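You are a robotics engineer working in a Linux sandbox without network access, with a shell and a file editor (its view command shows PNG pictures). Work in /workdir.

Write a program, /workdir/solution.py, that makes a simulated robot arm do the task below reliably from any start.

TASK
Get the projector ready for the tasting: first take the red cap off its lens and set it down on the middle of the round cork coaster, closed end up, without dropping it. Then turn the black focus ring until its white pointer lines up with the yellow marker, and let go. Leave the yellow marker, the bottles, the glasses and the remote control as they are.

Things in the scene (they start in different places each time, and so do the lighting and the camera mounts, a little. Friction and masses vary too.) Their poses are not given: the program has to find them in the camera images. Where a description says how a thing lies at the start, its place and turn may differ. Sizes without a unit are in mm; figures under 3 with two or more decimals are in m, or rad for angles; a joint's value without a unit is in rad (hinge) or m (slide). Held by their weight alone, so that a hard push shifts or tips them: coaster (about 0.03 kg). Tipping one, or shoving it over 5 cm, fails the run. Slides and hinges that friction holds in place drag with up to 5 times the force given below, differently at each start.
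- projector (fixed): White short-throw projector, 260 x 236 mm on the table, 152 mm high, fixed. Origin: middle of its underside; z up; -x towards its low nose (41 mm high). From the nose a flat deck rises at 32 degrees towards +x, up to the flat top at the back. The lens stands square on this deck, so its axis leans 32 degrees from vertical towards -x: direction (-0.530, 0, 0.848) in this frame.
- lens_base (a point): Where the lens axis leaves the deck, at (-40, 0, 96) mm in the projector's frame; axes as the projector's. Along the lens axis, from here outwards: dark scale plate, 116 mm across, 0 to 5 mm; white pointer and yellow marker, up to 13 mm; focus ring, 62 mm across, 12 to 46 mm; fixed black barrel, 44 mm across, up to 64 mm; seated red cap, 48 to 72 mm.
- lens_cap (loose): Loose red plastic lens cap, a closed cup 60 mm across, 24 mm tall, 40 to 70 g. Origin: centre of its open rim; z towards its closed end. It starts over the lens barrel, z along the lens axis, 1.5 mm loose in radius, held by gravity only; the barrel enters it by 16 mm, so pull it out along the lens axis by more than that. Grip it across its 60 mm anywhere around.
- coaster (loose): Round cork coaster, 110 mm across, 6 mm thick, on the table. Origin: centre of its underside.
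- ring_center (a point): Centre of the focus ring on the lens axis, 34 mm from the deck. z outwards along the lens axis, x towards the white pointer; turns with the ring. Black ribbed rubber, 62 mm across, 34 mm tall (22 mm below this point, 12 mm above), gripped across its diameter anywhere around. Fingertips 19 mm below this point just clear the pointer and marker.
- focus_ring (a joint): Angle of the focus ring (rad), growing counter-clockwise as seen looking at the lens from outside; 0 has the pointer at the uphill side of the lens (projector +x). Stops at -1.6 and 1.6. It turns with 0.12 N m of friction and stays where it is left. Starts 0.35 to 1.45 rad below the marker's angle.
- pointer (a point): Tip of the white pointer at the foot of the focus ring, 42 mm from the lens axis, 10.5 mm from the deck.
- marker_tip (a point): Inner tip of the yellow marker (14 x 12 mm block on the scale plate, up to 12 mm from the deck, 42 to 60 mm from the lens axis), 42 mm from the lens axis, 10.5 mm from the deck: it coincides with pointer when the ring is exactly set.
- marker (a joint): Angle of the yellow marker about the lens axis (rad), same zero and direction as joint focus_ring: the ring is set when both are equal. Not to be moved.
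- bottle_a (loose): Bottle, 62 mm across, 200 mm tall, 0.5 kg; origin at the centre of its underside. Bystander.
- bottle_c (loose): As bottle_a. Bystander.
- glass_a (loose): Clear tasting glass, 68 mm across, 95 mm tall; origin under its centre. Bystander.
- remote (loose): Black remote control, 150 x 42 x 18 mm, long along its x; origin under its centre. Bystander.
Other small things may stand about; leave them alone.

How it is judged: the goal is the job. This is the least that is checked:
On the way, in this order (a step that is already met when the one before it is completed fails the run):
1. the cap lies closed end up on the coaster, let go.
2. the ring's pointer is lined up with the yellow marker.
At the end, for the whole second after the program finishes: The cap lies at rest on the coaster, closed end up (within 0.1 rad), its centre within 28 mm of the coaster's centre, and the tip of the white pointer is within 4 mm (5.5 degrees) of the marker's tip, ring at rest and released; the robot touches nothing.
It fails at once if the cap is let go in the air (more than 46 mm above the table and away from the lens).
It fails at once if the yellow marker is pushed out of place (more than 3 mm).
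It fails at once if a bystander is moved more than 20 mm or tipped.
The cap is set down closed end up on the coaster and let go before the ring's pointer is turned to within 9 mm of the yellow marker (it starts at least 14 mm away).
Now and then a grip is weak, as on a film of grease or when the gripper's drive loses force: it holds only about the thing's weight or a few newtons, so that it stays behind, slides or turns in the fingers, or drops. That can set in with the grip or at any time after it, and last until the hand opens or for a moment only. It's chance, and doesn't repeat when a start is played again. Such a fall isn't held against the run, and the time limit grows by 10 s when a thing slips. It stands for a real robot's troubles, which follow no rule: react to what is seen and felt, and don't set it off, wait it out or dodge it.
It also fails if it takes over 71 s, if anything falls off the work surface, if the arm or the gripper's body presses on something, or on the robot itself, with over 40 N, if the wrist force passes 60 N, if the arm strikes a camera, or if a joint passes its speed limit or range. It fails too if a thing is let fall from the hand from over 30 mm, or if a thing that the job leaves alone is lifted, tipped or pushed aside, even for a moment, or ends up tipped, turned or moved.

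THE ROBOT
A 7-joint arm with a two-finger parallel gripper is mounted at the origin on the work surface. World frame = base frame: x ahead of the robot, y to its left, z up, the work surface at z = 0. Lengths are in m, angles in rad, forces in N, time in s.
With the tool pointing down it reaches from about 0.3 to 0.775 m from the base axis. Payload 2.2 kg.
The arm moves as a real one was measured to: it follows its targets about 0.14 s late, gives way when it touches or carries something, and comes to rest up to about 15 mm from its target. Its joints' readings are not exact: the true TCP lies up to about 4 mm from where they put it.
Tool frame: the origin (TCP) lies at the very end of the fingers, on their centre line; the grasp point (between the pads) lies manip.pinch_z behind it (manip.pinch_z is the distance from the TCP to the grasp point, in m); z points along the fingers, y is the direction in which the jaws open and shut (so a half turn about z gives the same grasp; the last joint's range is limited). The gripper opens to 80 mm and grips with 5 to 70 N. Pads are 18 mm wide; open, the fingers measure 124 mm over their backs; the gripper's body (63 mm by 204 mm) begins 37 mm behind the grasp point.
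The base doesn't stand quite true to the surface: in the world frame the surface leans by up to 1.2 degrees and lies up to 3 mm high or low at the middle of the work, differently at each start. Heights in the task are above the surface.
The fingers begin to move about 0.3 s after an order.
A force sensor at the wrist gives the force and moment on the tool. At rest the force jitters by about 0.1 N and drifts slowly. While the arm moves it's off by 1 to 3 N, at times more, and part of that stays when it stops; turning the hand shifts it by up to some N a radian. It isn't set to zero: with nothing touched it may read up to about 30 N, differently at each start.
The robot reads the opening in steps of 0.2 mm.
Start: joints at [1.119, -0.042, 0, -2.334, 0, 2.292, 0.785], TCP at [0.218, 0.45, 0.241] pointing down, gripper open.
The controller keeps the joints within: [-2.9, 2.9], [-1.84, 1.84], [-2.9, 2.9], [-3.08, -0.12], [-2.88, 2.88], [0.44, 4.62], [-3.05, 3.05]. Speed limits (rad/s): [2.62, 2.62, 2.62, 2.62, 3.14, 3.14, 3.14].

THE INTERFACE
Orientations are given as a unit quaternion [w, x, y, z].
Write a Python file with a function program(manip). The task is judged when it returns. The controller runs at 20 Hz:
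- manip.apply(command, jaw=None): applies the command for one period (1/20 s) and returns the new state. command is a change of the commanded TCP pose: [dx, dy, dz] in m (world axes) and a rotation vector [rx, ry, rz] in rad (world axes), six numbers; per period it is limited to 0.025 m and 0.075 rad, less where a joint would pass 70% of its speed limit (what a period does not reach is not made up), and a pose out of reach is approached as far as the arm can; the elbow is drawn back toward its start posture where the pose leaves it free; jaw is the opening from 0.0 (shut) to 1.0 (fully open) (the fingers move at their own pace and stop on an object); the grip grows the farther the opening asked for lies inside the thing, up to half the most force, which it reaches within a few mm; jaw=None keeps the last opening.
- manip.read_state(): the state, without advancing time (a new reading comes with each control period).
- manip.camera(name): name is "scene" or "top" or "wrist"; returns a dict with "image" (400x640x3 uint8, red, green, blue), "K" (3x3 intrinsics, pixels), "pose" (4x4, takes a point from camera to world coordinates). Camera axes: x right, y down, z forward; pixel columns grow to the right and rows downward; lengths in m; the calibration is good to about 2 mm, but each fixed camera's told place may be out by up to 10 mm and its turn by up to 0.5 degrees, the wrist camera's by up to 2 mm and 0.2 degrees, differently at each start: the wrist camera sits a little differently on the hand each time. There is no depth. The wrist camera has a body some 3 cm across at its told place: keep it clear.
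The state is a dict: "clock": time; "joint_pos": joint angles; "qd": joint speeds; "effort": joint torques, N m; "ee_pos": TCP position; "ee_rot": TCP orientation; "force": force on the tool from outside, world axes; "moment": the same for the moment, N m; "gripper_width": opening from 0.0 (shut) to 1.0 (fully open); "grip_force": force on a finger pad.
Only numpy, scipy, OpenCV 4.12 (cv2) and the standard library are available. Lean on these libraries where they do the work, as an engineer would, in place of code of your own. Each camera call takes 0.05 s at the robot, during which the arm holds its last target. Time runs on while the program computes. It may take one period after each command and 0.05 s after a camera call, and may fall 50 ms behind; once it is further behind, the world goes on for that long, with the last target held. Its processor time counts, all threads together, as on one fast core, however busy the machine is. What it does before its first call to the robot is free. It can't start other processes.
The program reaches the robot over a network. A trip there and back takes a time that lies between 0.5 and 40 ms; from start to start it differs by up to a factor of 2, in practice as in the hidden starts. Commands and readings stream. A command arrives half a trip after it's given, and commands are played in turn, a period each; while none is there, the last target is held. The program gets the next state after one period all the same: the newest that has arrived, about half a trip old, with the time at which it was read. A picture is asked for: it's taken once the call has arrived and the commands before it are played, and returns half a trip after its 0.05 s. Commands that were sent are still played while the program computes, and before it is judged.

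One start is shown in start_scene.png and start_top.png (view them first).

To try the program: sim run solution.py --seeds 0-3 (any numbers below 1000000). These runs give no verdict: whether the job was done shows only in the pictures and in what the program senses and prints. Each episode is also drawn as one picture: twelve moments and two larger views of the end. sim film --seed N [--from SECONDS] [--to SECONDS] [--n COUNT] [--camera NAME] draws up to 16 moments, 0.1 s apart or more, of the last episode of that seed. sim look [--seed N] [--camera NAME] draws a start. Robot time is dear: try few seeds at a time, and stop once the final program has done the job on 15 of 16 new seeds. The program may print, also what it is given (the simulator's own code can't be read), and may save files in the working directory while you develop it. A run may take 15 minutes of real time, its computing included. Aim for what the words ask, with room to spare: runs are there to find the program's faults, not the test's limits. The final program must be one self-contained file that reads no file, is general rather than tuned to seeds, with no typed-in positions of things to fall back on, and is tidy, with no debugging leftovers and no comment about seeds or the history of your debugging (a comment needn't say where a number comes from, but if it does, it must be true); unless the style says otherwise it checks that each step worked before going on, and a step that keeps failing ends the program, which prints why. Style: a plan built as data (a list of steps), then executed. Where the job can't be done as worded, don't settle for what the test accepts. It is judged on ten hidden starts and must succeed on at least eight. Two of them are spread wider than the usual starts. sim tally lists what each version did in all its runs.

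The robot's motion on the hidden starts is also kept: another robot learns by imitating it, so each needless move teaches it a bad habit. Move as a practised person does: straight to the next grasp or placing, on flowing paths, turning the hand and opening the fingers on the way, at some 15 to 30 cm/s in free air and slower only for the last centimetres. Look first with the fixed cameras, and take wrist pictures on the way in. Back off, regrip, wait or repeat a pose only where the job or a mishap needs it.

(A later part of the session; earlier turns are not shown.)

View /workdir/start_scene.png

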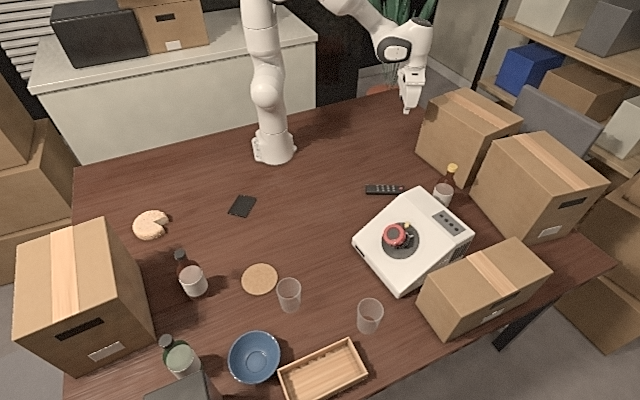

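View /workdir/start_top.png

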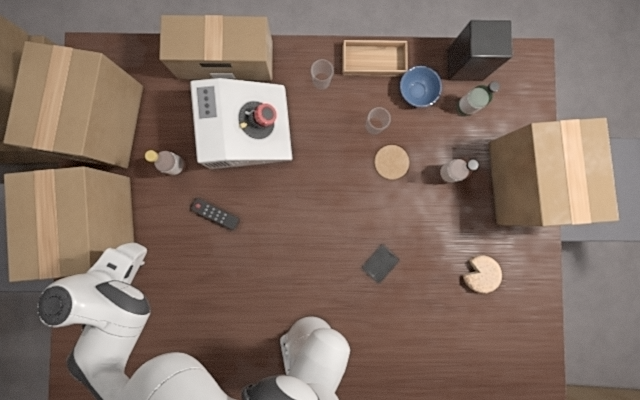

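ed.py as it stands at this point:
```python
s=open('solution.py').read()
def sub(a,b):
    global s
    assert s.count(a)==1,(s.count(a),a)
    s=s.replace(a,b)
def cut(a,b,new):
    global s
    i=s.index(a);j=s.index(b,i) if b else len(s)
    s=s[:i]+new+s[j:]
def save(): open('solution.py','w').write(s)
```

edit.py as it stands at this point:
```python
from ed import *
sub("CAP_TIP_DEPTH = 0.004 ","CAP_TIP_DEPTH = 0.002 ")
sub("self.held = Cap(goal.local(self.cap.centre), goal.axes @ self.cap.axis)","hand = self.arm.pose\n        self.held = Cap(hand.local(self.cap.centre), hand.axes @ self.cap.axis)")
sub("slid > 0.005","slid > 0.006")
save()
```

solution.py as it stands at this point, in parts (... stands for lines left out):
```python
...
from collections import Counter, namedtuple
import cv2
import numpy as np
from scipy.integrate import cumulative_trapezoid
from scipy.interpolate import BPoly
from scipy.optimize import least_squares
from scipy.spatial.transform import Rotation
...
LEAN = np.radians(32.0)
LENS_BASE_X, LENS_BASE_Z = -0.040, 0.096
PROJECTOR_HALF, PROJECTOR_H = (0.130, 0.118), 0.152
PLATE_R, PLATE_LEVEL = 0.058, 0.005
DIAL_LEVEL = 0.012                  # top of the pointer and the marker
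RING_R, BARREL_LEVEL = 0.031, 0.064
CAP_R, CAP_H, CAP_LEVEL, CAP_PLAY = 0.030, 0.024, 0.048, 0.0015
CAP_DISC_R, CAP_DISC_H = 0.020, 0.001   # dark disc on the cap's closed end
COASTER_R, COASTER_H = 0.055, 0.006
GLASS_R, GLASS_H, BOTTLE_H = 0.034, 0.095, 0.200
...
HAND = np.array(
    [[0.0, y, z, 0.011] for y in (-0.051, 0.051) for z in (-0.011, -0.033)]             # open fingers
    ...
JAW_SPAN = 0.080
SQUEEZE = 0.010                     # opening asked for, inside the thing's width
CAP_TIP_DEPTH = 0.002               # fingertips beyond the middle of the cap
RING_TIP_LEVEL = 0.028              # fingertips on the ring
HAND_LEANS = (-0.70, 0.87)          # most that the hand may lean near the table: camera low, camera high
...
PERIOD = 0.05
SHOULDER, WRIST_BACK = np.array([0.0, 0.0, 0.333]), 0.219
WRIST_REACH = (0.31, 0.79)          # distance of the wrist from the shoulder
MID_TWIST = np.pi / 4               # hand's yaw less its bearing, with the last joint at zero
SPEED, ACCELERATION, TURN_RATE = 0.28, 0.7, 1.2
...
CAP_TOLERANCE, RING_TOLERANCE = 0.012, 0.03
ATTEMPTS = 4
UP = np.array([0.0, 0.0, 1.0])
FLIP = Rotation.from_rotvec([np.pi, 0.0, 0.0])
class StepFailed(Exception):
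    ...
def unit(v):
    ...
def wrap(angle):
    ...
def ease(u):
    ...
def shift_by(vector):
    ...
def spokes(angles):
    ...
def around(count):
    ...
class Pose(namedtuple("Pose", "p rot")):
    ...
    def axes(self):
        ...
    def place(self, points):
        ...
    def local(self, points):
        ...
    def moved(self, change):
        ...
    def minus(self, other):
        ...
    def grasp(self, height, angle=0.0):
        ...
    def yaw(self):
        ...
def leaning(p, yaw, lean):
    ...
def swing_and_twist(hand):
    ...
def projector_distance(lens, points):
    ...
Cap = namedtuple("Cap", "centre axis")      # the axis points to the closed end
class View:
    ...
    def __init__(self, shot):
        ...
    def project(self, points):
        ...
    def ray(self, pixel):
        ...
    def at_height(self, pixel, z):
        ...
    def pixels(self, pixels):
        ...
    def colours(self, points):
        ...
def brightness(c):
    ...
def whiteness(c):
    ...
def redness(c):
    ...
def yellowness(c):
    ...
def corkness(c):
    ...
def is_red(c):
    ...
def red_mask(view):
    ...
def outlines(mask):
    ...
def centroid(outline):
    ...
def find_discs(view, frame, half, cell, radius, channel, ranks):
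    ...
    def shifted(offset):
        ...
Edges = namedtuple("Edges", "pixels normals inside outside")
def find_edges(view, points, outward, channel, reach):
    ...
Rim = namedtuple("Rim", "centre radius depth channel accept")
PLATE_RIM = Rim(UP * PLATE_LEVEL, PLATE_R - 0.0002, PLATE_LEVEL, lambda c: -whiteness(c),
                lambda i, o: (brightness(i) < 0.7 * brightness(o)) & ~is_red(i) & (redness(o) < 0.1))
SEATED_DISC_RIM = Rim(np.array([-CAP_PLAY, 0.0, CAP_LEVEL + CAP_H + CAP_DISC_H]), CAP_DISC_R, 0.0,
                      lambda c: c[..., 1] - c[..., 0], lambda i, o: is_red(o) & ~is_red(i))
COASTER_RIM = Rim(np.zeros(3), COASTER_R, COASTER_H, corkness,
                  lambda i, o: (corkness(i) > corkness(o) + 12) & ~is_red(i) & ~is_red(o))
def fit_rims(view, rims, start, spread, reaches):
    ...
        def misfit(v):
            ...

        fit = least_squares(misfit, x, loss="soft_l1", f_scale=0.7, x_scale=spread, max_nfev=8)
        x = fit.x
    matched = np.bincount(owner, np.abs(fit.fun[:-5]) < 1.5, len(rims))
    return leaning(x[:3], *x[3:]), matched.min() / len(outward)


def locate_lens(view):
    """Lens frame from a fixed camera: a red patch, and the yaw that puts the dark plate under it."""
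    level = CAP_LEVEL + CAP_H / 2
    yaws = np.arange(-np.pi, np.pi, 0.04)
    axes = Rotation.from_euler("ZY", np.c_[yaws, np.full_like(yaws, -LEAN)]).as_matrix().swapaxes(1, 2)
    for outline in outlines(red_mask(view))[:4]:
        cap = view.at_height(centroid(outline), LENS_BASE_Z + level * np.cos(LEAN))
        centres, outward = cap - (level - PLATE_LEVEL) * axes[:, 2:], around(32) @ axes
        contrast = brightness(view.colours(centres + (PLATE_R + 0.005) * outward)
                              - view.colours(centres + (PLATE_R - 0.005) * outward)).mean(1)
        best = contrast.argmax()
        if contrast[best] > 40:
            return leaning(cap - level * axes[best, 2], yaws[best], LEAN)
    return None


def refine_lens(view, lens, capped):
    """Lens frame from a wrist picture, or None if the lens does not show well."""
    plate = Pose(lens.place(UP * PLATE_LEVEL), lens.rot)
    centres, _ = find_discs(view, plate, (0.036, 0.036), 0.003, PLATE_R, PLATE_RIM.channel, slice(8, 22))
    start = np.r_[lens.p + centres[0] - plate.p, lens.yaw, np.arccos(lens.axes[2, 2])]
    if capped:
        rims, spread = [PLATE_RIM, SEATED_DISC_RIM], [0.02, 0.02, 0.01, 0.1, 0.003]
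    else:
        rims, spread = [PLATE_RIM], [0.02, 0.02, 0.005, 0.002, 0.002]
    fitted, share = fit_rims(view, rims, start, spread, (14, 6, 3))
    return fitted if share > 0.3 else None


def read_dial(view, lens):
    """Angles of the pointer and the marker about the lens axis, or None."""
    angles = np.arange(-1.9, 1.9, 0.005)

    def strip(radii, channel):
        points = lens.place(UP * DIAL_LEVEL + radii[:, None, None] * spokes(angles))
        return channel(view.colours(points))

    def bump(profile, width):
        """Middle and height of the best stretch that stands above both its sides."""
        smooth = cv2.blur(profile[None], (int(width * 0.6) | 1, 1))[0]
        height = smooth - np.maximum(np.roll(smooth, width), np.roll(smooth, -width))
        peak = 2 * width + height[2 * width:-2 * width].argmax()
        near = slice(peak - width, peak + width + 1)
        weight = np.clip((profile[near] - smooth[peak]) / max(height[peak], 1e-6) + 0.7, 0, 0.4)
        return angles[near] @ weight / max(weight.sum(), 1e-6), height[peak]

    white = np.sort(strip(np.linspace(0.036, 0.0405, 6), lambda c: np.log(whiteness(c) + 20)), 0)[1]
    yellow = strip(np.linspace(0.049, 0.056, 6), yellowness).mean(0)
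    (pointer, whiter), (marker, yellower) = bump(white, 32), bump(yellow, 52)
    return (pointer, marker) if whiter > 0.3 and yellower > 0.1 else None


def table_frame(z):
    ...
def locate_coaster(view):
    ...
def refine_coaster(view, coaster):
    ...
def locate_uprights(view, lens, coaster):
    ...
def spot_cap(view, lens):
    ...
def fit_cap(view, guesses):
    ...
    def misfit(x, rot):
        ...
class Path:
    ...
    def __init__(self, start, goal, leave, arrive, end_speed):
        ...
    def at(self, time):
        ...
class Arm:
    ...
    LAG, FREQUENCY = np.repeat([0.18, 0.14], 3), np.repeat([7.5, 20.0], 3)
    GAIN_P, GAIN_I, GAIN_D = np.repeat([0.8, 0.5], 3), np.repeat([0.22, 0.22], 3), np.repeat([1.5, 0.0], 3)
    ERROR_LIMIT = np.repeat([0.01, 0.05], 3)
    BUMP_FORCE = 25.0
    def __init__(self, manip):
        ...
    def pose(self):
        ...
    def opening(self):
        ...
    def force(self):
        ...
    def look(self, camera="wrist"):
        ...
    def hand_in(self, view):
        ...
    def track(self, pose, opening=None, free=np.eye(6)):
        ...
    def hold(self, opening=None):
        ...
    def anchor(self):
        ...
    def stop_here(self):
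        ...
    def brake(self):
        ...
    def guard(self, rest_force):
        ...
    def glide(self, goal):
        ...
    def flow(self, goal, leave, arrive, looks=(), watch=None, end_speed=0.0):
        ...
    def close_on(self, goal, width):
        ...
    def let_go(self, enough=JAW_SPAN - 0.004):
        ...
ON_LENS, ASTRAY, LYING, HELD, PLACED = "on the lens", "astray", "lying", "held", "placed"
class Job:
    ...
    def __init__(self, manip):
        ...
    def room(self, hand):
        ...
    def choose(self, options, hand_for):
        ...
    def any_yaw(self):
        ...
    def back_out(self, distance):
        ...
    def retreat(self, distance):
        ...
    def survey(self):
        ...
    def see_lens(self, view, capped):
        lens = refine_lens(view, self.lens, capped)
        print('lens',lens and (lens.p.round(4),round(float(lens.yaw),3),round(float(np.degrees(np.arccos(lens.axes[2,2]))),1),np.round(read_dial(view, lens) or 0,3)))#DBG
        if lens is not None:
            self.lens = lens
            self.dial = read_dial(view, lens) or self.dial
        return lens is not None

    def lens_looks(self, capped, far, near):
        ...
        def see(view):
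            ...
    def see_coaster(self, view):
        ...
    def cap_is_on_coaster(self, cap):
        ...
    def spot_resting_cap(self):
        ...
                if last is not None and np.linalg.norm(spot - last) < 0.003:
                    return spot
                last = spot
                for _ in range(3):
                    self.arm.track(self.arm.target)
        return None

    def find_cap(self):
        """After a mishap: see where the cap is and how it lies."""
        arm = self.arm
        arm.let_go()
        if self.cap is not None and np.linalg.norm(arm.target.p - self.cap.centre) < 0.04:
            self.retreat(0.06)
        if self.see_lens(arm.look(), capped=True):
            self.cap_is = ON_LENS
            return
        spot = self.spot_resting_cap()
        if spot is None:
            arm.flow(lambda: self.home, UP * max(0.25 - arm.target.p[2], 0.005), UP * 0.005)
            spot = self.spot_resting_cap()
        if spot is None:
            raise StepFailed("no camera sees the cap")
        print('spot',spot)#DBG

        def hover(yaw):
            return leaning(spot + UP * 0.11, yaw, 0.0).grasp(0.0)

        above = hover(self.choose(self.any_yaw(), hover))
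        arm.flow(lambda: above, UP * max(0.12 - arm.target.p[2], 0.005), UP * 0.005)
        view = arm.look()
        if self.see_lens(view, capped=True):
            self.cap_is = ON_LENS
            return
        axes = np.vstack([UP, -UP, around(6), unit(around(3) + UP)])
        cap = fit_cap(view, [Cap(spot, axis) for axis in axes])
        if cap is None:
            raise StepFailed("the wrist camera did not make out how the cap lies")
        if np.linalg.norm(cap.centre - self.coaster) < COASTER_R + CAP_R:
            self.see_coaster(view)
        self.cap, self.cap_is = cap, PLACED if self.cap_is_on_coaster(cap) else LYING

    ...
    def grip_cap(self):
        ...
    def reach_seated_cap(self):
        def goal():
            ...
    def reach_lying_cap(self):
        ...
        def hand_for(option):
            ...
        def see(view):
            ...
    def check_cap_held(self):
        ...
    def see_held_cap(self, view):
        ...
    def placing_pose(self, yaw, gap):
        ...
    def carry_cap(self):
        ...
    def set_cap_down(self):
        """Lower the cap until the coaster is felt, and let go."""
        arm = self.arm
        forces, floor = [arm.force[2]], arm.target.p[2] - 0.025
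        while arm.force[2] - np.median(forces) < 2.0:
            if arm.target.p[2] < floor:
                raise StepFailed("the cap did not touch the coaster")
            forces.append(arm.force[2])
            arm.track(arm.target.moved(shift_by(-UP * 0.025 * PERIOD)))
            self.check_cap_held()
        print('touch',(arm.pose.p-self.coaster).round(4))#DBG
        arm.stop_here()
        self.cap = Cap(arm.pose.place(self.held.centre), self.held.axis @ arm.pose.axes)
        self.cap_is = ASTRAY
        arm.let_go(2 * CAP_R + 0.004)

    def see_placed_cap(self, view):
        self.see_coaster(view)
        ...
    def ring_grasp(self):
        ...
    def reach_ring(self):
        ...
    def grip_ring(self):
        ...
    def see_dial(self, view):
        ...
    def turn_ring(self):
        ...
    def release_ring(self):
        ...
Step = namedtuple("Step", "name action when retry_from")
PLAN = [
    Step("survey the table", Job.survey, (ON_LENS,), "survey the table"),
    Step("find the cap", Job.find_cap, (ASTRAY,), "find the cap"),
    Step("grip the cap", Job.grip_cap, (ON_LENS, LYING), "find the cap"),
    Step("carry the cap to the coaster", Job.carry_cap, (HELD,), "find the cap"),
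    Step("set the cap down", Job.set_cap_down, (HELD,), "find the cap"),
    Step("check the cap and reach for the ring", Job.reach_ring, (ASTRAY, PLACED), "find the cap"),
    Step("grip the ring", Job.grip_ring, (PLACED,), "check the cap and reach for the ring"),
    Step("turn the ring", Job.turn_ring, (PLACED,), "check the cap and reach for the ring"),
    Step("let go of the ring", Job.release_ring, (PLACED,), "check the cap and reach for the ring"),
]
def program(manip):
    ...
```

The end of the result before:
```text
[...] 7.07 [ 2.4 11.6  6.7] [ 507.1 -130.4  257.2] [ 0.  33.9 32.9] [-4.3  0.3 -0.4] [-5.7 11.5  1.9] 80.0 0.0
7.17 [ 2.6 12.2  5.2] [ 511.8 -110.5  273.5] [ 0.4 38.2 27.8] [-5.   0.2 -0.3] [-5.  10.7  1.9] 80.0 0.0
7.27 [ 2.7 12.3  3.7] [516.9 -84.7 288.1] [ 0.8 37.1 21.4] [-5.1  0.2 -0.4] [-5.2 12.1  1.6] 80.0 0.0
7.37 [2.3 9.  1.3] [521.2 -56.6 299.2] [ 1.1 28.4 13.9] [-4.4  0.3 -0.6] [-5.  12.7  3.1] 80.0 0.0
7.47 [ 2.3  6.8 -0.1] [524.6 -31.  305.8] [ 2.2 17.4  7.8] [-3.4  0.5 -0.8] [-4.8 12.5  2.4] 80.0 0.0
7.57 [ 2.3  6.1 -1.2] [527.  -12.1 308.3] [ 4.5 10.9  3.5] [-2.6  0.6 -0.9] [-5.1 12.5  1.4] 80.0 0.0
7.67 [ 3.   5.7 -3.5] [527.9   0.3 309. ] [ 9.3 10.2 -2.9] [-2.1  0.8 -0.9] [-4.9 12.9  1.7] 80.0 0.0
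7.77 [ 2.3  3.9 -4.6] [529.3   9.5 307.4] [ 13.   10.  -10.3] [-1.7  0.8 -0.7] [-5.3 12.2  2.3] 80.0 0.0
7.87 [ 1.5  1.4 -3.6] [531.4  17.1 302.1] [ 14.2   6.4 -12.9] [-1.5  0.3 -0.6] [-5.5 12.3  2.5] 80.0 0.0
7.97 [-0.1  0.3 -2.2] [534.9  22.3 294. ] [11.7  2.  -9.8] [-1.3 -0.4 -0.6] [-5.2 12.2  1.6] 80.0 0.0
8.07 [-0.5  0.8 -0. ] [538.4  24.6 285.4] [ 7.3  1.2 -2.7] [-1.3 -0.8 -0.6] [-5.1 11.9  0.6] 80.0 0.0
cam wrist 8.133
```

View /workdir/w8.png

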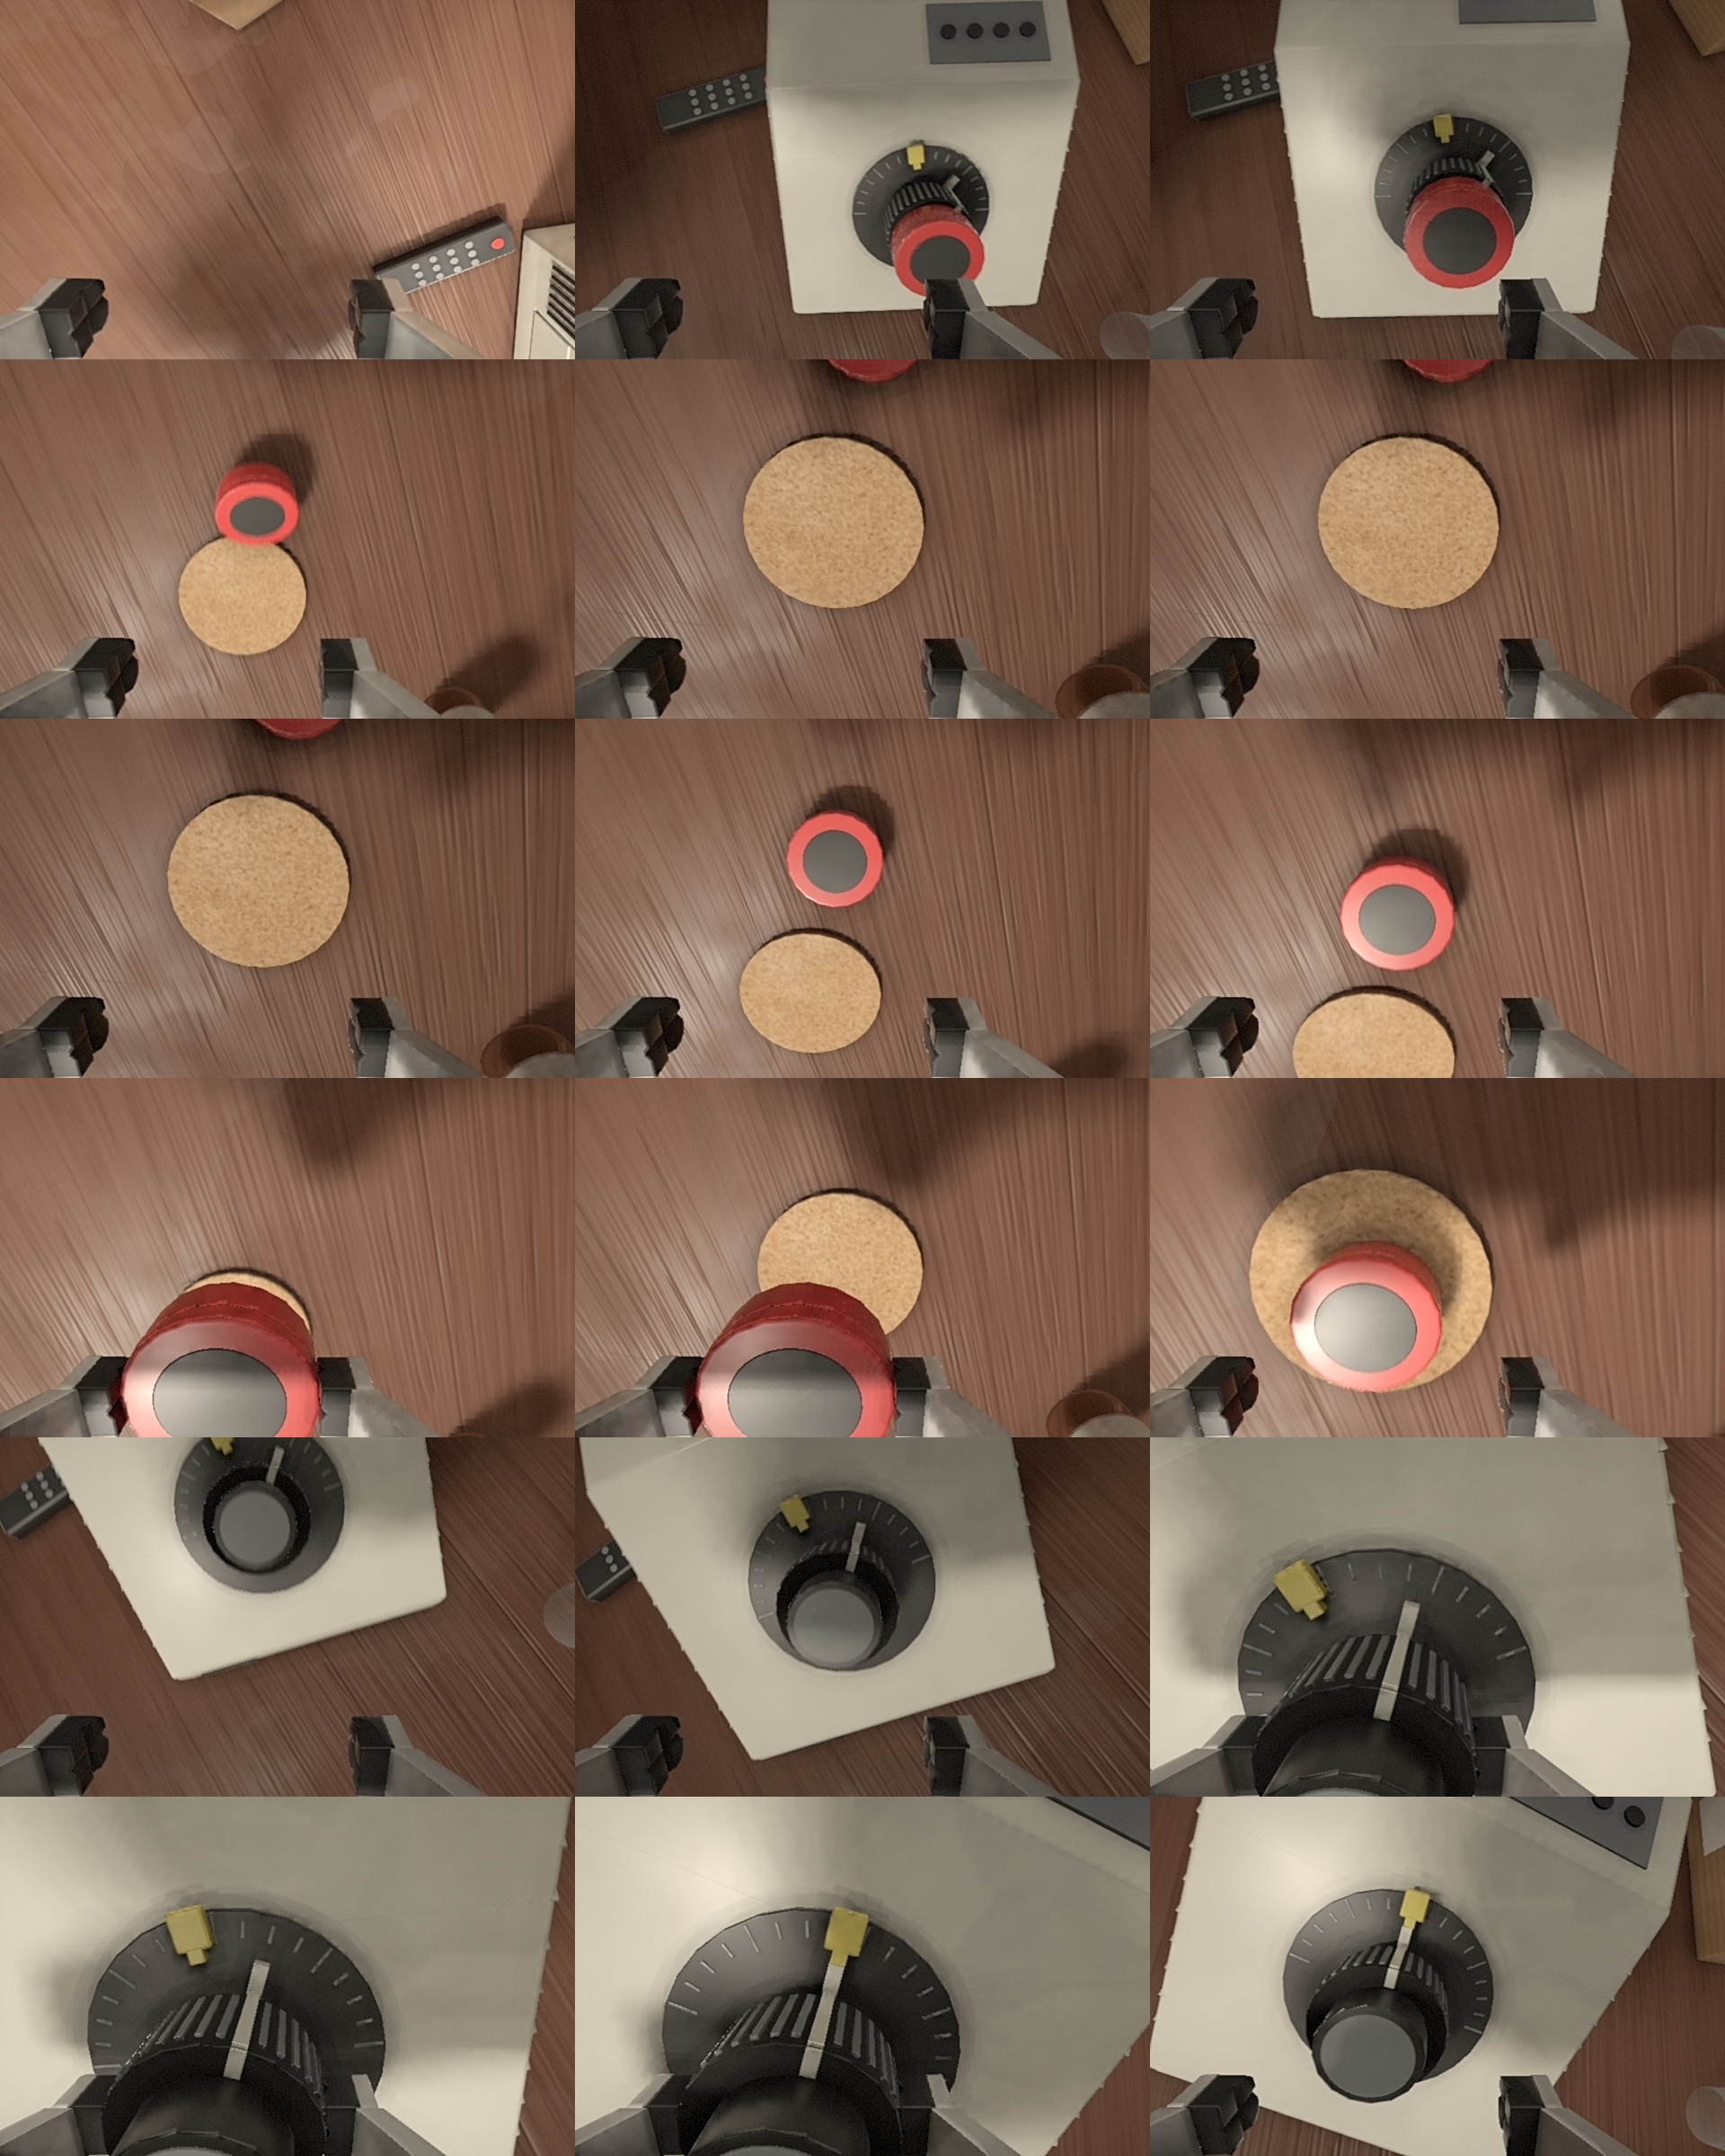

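```bash
cd /workdir; cat > edit.py <<'E'
from ed import *
cut("    def find_cap(self):","    # The cap\n",'''    def cap_is_seated(self, view):
        lens = refine_lens(view, self.lens, capped=True)
        if lens is None or lens.axes[2] @ self.lens.axes[2] < np.cos(0.06):
            return False
        self.lens = Pose(lens.p, self.lens.rot)
        return True

    def move_clear(self, goal):
        """Go to a pose high above the table, rising first if the hand is low."""
        rise = UP * (0.12 - self.arm.target.p[2])
        leave = rise if rise[2] > 0.005 else 0.002 * unit(unit(goal.p - self.arm.target.p) + 0.6 * UP)
        self.arm.flow(lambda: goal, leave, UP * 0.002)

    def find_cap(self):
        """After a mishap: see where the cap is and how it lies."""
        arm = self.arm
        arm.let_go()
        if self.cap is not None and np.linalg.norm(arm.target.p - self.cap.centre) < 0.03:
            self.retreat(0.05)
        if self.cap_is_seated(arm.look()):
            self.cap_is = ON_LENS
            return
        spot = self.spot_resting_cap()
        if spot is None:
            self.move_clear(self.home)
            spot = self.spot_resting_cap()
        if spot is None:
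            raise StepFailed("no camera sees the cap")
        print('spot',spot)#DBG

        def hover(yaw):
            return leaning(spot + UP * 0.11, yaw, 0.0).grasp(0.0)

        if np.linalg.norm(self.lens.local(spot) - UP * BARREL_LEVEL) < 0.045:
            self.move_clear(self.lens.grasp(BARREL_LEVEL + 0.07))
        else:
            self.move_clear(hover(self.choose(self.any_yaw(), hover)))
        view = arm.look()
        if self.cap_is_seated(view):
            self.cap_is = ON_LENS
            return
        axes = np.vstack([UP, -UP, around(6), unit(around(3) + UP)])
        cap = fit_cap(view, [Cap(spot, axis) for axis in axes])
        if cap is None:
            raise StepFailed("the wrist camera did not make out how the cap lies")
        if np.linalg.norm(cap.centre - self.coaster) < COASTER_R + CAP_R:
            self.see_coaster(view)
        self.cap, self.cap_is = cap, PLACED if self.cap_is_on_coaster(cap) else LYING

''')
sub("np.median(forces) < 2.0","np.median(forces) < 3.0")
sub('''        arm.let_go(2 * CAP_R + 0.004)
''','''        arm.let_go(2 * CAP_R + 0.004)
        if self.cap.axis[2] < 0.7:
            raise StepFailed("the cap stands on its side and needs another grip")
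''')
sub("    return (pointer, marker) if whiter","    print('   contrast',round(float(whiter),2),round(float(yellower),2))#DBG\n    return (pointer, marker) if whiter")
sub("    return fitted if share > 0.3","    print('   share',round(share,2))#DBG\n    return fitted if share > 0.3")
sub(",np.round(read_dial(view, lens) or 0,3)))#DBG","))#DBG")
save()
E
python3 edit.py
cat > ik.py <<'E'
from solution import *
np.set_printoptions(precision=2,suppress=True,linewidth=200)
A=[0,0,0,.0825,-.0825,0,.088];D=[.333,0,.316,0,.384,0,0];AL=np.array([0,-1,1,1,-1,1,1])*np.pi/2
q0=np.array([1.119,-.042,0,-2.334,0,2.292,.785]);lo=np.array([-2.9,-1.84,-2.9,-3.08,-2.88,.44,-3.05]);hi=np.array([2.9,1.84,2.9,-.12,2.88,4.62,3.05])
def fk(q):
    T=np.eye(4);Z=[];O=[]
    for a,d,al,t in zip(A,D,AL,q):
        c,s,ca,sa=np.cos(t),np.sin(t),np.cos(al),np.sin(al)
        T=T@np.array([[c,-s,0,a],[s*ca,c*ca,-sa,-d*sa],[s*sa,c*sa,ca,d*ca],[0,0,0,1]]);Z.append(T[:3,2]);O.append(T[:3,3])
    p=T[:3,3]+T[:3,2]*.2192;Z=np.array(Z)
    return Pose(p,Rotation.from_matrix(T[:3,:3])*Rotation.from_rotvec([0,0,-np.pi/4])),np.vstack([np.cross(Z,p-np.array(O)).T,Z.T])
print(fk(q0)[0].p)
def follow(q,P):
    e=0;m=9;v=0
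    for t in np.arange(0,P.duration+.05,.05):
        g=P.at(t)[1];qq=q
        for i in range(3):
            p,J=fk(q);Ji=J.T@np.linalg.inv(J@J.T+1e-4*np.eye(6));q=np.clip(q+Ji@g.minus(p)+.02*(np.eye(7)-Ji@J)@(q0-q),lo,hi)
        e=max(e,np.linalg.norm(g.minus(fk(q)[0])[:3]));m=min(m,(q-lo).min(),(hi-q).min());v=max(v,abs(q-qq).max()/.05)
    return q,[e*1e3,m,v]
for x in (.38,.64,.69):
  for y in (-.04,.26):
    for yaw in (.5,1.4,2.1,2.5):
      l=leaning([x,y,.096],yaw,LEAN);s=fk(q0)[0];g=l.grasp(.058);ax=l.axes[2]
      q,r1=follow(q0,Path(s,g,.002*unit(unit(g.p-s.p)+.6*UP),.03*ax,0))
      c=leaning([.42,-.28,.006],yaw,0).grasp(.017);q,r2=follow(q,Path(g,c,.032*ax,UP*.07,.03))
      q,r3=follow(q,Path(c,l.grasp(.028,-.6),UP*.066,.045*ax,0))
      print(x,y,yaw,np.array(r1),np.array(r2),np.array(r3))
E
python3 ik.py
```

```text
[0.22 0.45 0.24]
0.38 -0.04 0.5 [81.75  0.    1.64] [29.31  0.    8.53] [20.6   0.    1.53]
0.38 -0.04 1.4 [0.02 0.19 0.97] [0.03 0.37 1.34] [0.02 0.35 1.07]
0.38 -0.04 2.1 [0.02 0.41 1.26] [0.02 0.68 0.9 ] [0.02 0.63 1.11]
0.38 -0.04 2.5 [0.14 0.51 3.73] [0.02 0.79 0.97] [0.02 0.76 1.07]
0.38 0.26 0.5 [0.05 0.07 2.26] [41.05  0.    1.64] [37.11  0.    1.44]
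0.38 0.26 1.4 [0.05 0.24 1.6 ] [0.05 0.23 2.37] [0.05 0.24 1.94]
0.38 0.26 2.1 [0.02 0.56 2.3 ] [0.04 0.65 1.22] [0.02 0.64 0.82]
0.38 0.26 2.5 [0.01 0.67 2.09] [0.04 0.5  1.05] [0.02 0.67 0.9 ]
0.64 -0.04 0.5 [0.06 0.38 3.72] [0.03 0.65 1.43] [0.03 0.55 1.42]
0.64 -0.04 1.4 [0.07 0.54 2.3 ] [0.02 0.7  0.78] [0.02 0.7  0.78]
0.64 -0.04 2.1 [0.03 0.65 1.42] [0.03 0.7  1.27] [0.02 0.7  1.22]
0.64 -0.04 2.5 [16.66  0.07 11.43] [0.19 0.5  2.23] [0.07 0.7  1.83]
0.64 0.26 0.5 [0.02 0.62 2.17] [0.02 0.51 0.96] [0.02 0.52 1.14]
0.64 0.26 1.4 [0.02 0.72 1.41] [0.02 0.7  0.74] [0.02 0.7  0.68]
0.64 0.26 2.1 [0.02 0.75 1.59] [0.03 0.7  0.69] [0.02 0.7  0.76]
0.64 0.26 2.5 [0.14 0.52 2.  ] [0.25 0.46 1.53] [0.08 0.66 1.18]
0.69 -0.04 0.5 [0.06 0.47 4.06] [0.02 0.7  1.07] [0.02 0.7  1.11]
0.69 -0.04 1.4 [0.03 0.59 1.4 ] [0.02 0.7  0.77] [0.02 0.7  0.77]
0.69 -0.04 2.1 [9.89 0.29 4.64] [0.79 0.38 2.4 ] [0.09 0.62 1.8 ]
0.69 -0.04 2.5 [216.96   0.    27.25] [239.52   0.    11.89] [335.45   0.    14.02]
0.69 0.26 0.5 [0.02 0.71 1.45] [0.02 0.6  0.89] [0.02 0.61 0.8 ]
0.69 0.26 1.4 [0.02 0.75 1.27] [0.02 0.7  0.68] [0.02 0.7  0.67]
0.69 0.26 2.1 [0.04 0.75 1.48] [0.05 0.7  0.94] [0.04 0.7  0.89]
0.69 0.26 2.5 [144.43   0.    22.29] [384.85   0.    25.83] [134.45   0.    26.34]
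```

```bash
cd /workdir; mkdir -p looks; time (for s in $(seq 100 219); do p=$(sim look --seed $s --camera top | awk '{print $2}'); mv $p looks/$s.png; done); cat > v8.py <<'E'
from solution import *
import pickle,glob
np.set_printoptions(precision=3,suppress=True,linewidth=200)
D=[pickle.load(open(f,'rb'))['top'] for f in glob.glob('data/st*')];P=np.mean([d['pose'] for d in D],0);P[:3,:3]=Rotation.from_matrix(P[:3,:3]).as_matrix()
R=[]
for s in range(100,220):
    v=View(dict(image=cv2.imread(f'looks/{s}.png')[...,::-1],K=D[0]['K'],pose=P));l=locate_lens(v)
    c,sc=find_discs(v,table_frame(COASTER_H),(.32,.62),.004,COASTER_R,corkness,slice(1,2))
    if l is None:print(s,'none');continue
    u=locate_uprights(v,l,c[0]);w=np.linalg.norm(l.place(UP*.31)-SHOULDER)
    R.append([s,*l.p[:2],l.yaw,w,*c[0,:2],sc[0],sc[1],np.linalg.norm(u-c[0,:2],axis=1).min(),projector_distance(l,c[0]),np.linalg.norm(u-l.p[:2],axis=1).min()])
R=np.array(R)
for i,n in enumerate('seed x y yaw wrist cx cy sc sc2 upright projd lensupright'.split()):
    o=np.argsort(R[:,i]);print(n,R[o[:3],i],R[o[:3],0],R[o[-3:],i],R[o[-3:],0])
E
python3 v8.py
```

```text
154 none
214 none
seed [100. 101. 102.] [100. 101. 102.] [217. 218. 219.] [217. 218. 219.]
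x [0.438 0.44  0.462] [156. 139. 150.] [0.656 0.672 0.674] [217. 218. 211.]
y [-0.07  -0.047 -0.043] [195. 114. 123.] [0.255 0.262 0.269] [157. 150. 126.]
yaw [0.618 0.698 0.738] [179. 144. 175.] [2.058 2.138 2.218] [126. 170. 219.]
wrist [0.348 0.352 0.371] [156. 139. 180.] [0.679 0.681 0.703] [124. 197. 126.]
cx [0.28  0.288 0.312] [146. 196. 177.] [0.576 0.58  0.612] [194. 139. 217.]
cy [-0.392 -0.376 -0.372] [159. 143. 111.] [-0.124 -0.104 -0.084] [172. 158. 207.]
sc [23.453 24.321 25.756] [196. 153. 213.] [46.015 47.494 50.027] [203. 135. 103.]
sc2 [0.198 0.357 0.506] [205. 215. 179.] [ 9.506 10.876 10.943] [104. 109. 208.]
upright [0.094 0.095 0.097] [121. 128. 126.] [0.287 0.288 0.303] [170. 185. 205.]
projd [0.088 0.113 0.115] [202. 149. 129.] [0.464 0.472 0.499] [218. 159. 200.]
lensupright [0.149 0.16  0.16 ] [137. 177. 103.] [0.357 0.379 0.443] [149. 189. 199.]

real	5m1.972s
user	0m4.676s
sys	0m1.549s
```

```bash
cd /workdir; cat > v9.py <<'E'
exec(open('v8.py').read().split('R=[]')[0])
L=[]
for s in (154,214,121,128,126,202,137,217,196):
    im=cv2.imread(f'looks/{s}.png');v=View(dict(image=im[...,::-1],K=D[0]['K'],pose=P));l=locate_lens(v);c=locate_coaster(v)
    if l is not None:
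      for u in locate_uprights(v,l,c):cv2.circle(im,tuple(np.int32(v.project(np.r_[u,.095]))),11,(0,255,0))
    else:
      o=outlines(red_mask(v));print([(cv2.contourArea(h),centroid(h)) for h in o],cv2.blur(redness(v.rgb),(3,3)).max())
    cv2.putText(im,str(s),(10,20),0,.7,(0,255,255));L.append(im)
cv2.imwrite('t.png',np.vstack([np.hstack(L[i:i+3]) for i in range(0,9,3)]))
E
python3 v9.py
```

View /workdir/t.png

```text
[(93.0, array([245.778, 185.084]))] 0.37433878
[] 0.19636463
```

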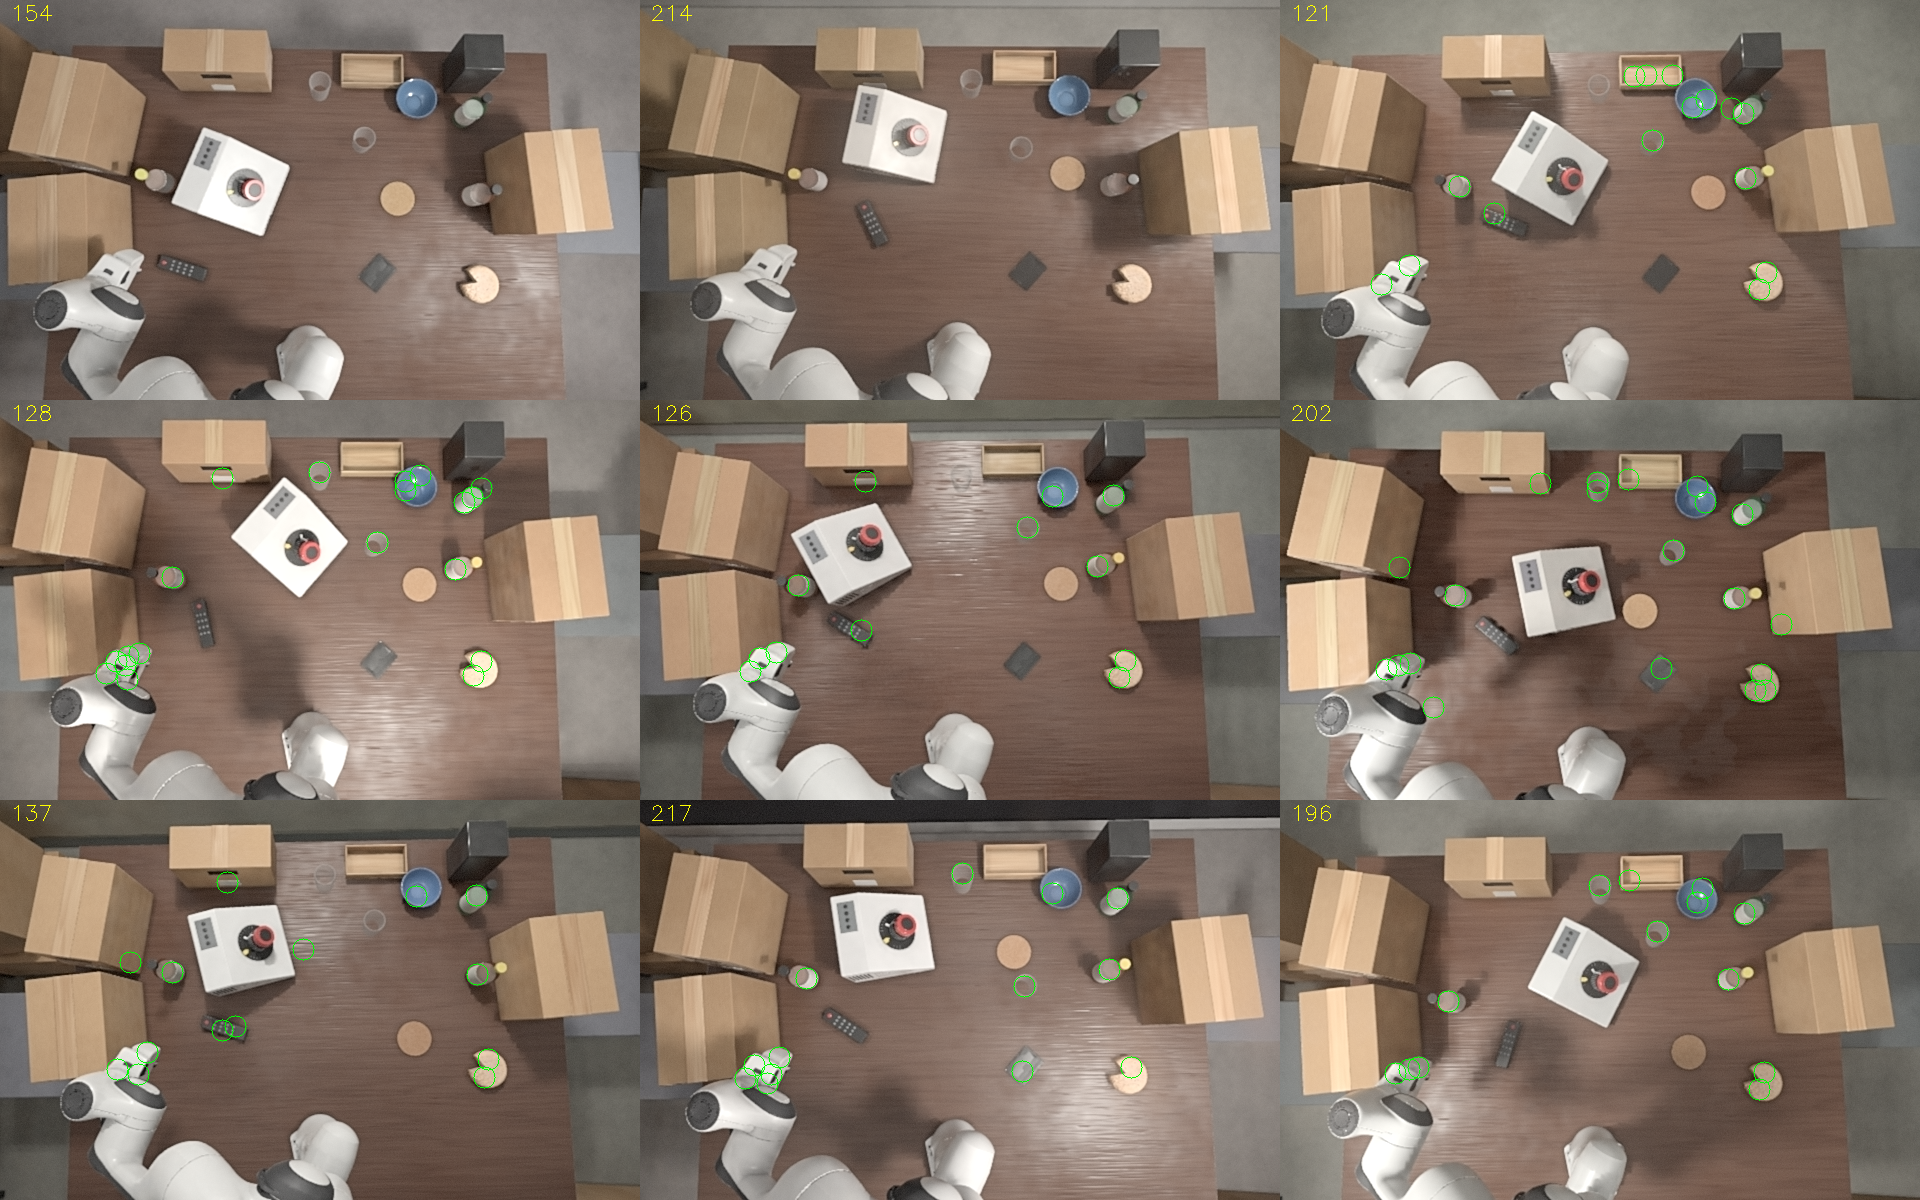

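```bash
cd /workdir; cat > edit.py <<'E'
from ed import *
cut("def locate_lens","def refine_lens",'''def locate_lens(view):
    """Lens frame from a fixed camera, and its score.

    A red patch gives the place; the yaw is the one that best puts the dark plate and the pale
    outline of the projector around it.
    """
    level = CAP_LEVEL + CAP_H / 2
    yaws = np.arange(-np.pi, np.pi, 0.03)
    flat = Rotation.from_rotvec(np.outer(yaws, UP)).as_matrix().swapaxes(1, 2)
    axes = leaning(np.zeros(3), 0.0, LEAN).axes @ flat
    scaled = around(48)[:, :2] / np.abs(around(48)[:, :2]).max(1, keepdims=True)
    foot = np.c_[scaled * PROJECTOR_HALF - [LENS_BASE_X, 0.0], np.full(48, -LENS_BASE_Z)]
    wall_height = np.minimum(LENS_BASE_Z + foot[:, :1] * np.tan(LEAN), PROJECTOR_H)
    wall_normals = np.c_[np.trunc(scaled), np.zeros(48)] @ flat

    def step(points, outward):
        return whiteness(view.colours(points + 0.006 * outward) - view.colours(points - 0.006 * outward)).mean(1)

    found, best = None, 0.0
    for outline in outlines(red_mask(view))[:3]:
        cap = view.at_height(centroid(outline), LENS_BASE_Z + level * np.cos(LEAN))
        base, outward = cap - level * axes[:, 2:], around(32) @ axes
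        walls = base + foot @ flat
        hidden = ((view.eye - walls) * wall_normals).sum(-1, keepdims=True) < 0
        score = (step(base + PLATE_LEVEL * axes[:, 2:] + PLATE_R * outward, outward)
                 - step(walls + hidden * wall_height * UP, wall_normals))
        k = score.argmax()
        if score[k] > best:
            found, best = leaning(base[k, 0], yaws[k], LEAN), score[k]
    return found, best


''')
save()
E
python3 edit.py; cat > v10.py <<'E'
exec(open('v8.py').read().split('R=[]')[0])
import time
for f in sorted(glob.glob('data/st*')):
  d=pickle.load(open(f,'rb'));t=time.process_time()
  print([(l.p[:2],round(float(l.yaw),2),int(s)) for l,s in (locate_lens(View(d[n])) for n in('top','scene'))],time.process_time()-t)
V={s:View(dict(image=cv2.imread(f'looks/{s}.png')[...,::-1],K=D[0]['K'],pose=P)) for s in range(100,220)}
LL={s:locate_lens(v) for s,v in V.items()}
print(sorted((int(l[1]),s) for s,l in LL.items())[:10])
for cell,rad,rk in ((.004,.033,slice(4,15)),(.003,.037,slice(4,15)),(.003,.036,slice(2,10)),(.003,.037,slice(2,10)),(.003,.038,slice(2,10)),(.0025,.036,slice(2,10))):
  G=[];t=time.process_time()
  for s,v in V.items():
    l=LL[s][0]
    if l is None:continue
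    co=locate_coaster(v);c,sc=find_discs(v,table_frame(GLASS_H),(.36,.62),cell,rad,lambda c:np.log(whiteness(c)+10),rk)
    m=(c[:,0]>.4)&(c[:,0]<.69)&(c[:,1]>-.3)&(c[:,1]<-.08)&(projector_distance(l,c*[1,1,0])>.02)&(np.linalg.norm((c-co)[:,:2],axis=1)>.065)
    c,sc=c[m],sc[m];o=np.linalg.norm(c-c[0],axis=1)>.05
    G.append([s,sc[0],sc[o][0]])
  G=np.array(G);o=np.argsort(G[:,1]);print(cell,rad,rk,G[o[:5],1],G[o[:5],0],np.percentile(G[:,2],[50,90,97]),(time.process_time()-t)/120)
E
python3 v10.py
```

```text
[(array([0.503, 0.12 ]), 1.69, 212), (array([0.509, 0.12 ]), 1.75, 199)] 0.02296987099999992
[(array([0.502, 0.19 ]), 1.99, 218), (array([0.521, 0.168]), 2.02, 116)] 0.018306822
[(array([0.606, 0.159]), 1.27, 234), (array([0.594, 0.164]), 1.33, 201)] 0.018013124000000102
[(array([0.6  , 0.163]), 1.48, 265), (array([0.578, 0.17 ]), 1.51, 157)] 0.018035765000000037
[(array([0.589, 0.118]), 0.94, 263), (array([0.589, 0.114]), 0.97, 235)] 0.01848661099999993
[(array([0.63 , 0.047]), 1.3, 266), (array([0.623, 0.044]), 1.33, 171)] 0.017898152999999972
[(array([0.545, 0.058]), 1.54, 204), (array([0.55 , 0.059]), 1.6, 124)] 0.01783213700000008
[(array([0.457, 0.219]), 1.09, 250), (array([0.447, 0.234]), 1.12, 194)] 0.01664911999999985
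[(array([0.538, 0.188]), 1.45, 262), (array([0.526, 0.187]), 1.48, 184)] 0.017413082000000024
[(array([0.487, 0.036]), 1.27, 294), (array([0.504, 0.034]), 1.27, 197)] 0.017740974000000076
[(array([ 0.539, -0.004]), 0.7, 248), (array([0.542, 0.003]), 0.7, 130)] 0.018122599000000017
[(array([0.425, 0.193]), 1.21, 270), (array([0.438, 0.184]), 1.27, 136)] 0.01719552000000002
[(0, 214), (73, 154), (167, 178), (168, 151), (176, 133), (176, 138), (179, 193), (180, 122), (180, 183), (186, 160)]
0.004 0.033 slice(4, 15, None) [0.021 0.025 0.026 0.029 0.035] [103. 178. 207. 174. 117.] [0.024 0.044 0.057] 0.03735566614166667
0.003 0.037 slice(4, 15, None) [0.017 0.02  0.02  0.025 0.025] [118. 174. 103. 137. 205.] [0.022 0.038 0.047] 0.045071011783333344
0.003 0.036 slice(2, 10, None) [0.005 0.009 0.013 0.014 0.017] [118. 103. 205. 174. 178.] [0.012 0.02  0.027] 0.04695195215833333
0.003 0.037 slice(2, 10, None) [0.005 0.008 0.008 0.009 0.011] [118. 103. 174. 205. 137.] [0.009 0.021 0.025] 0.046621817858333345
0.003 0.038 slice(2, 10, None) [0.005 0.006 0.007 0.009 0.01 ] [118. 205. 174. 137. 142.] [0.009 0.018 0.024] 0.04617719513333333
0.0025 0.036 slice(2, 10, None) [0.007 0.01  0.011 0.013 0.016] [118. 103. 174. 205. 178.] [0.01  0.02  0.023] 0.057622381766666654
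```

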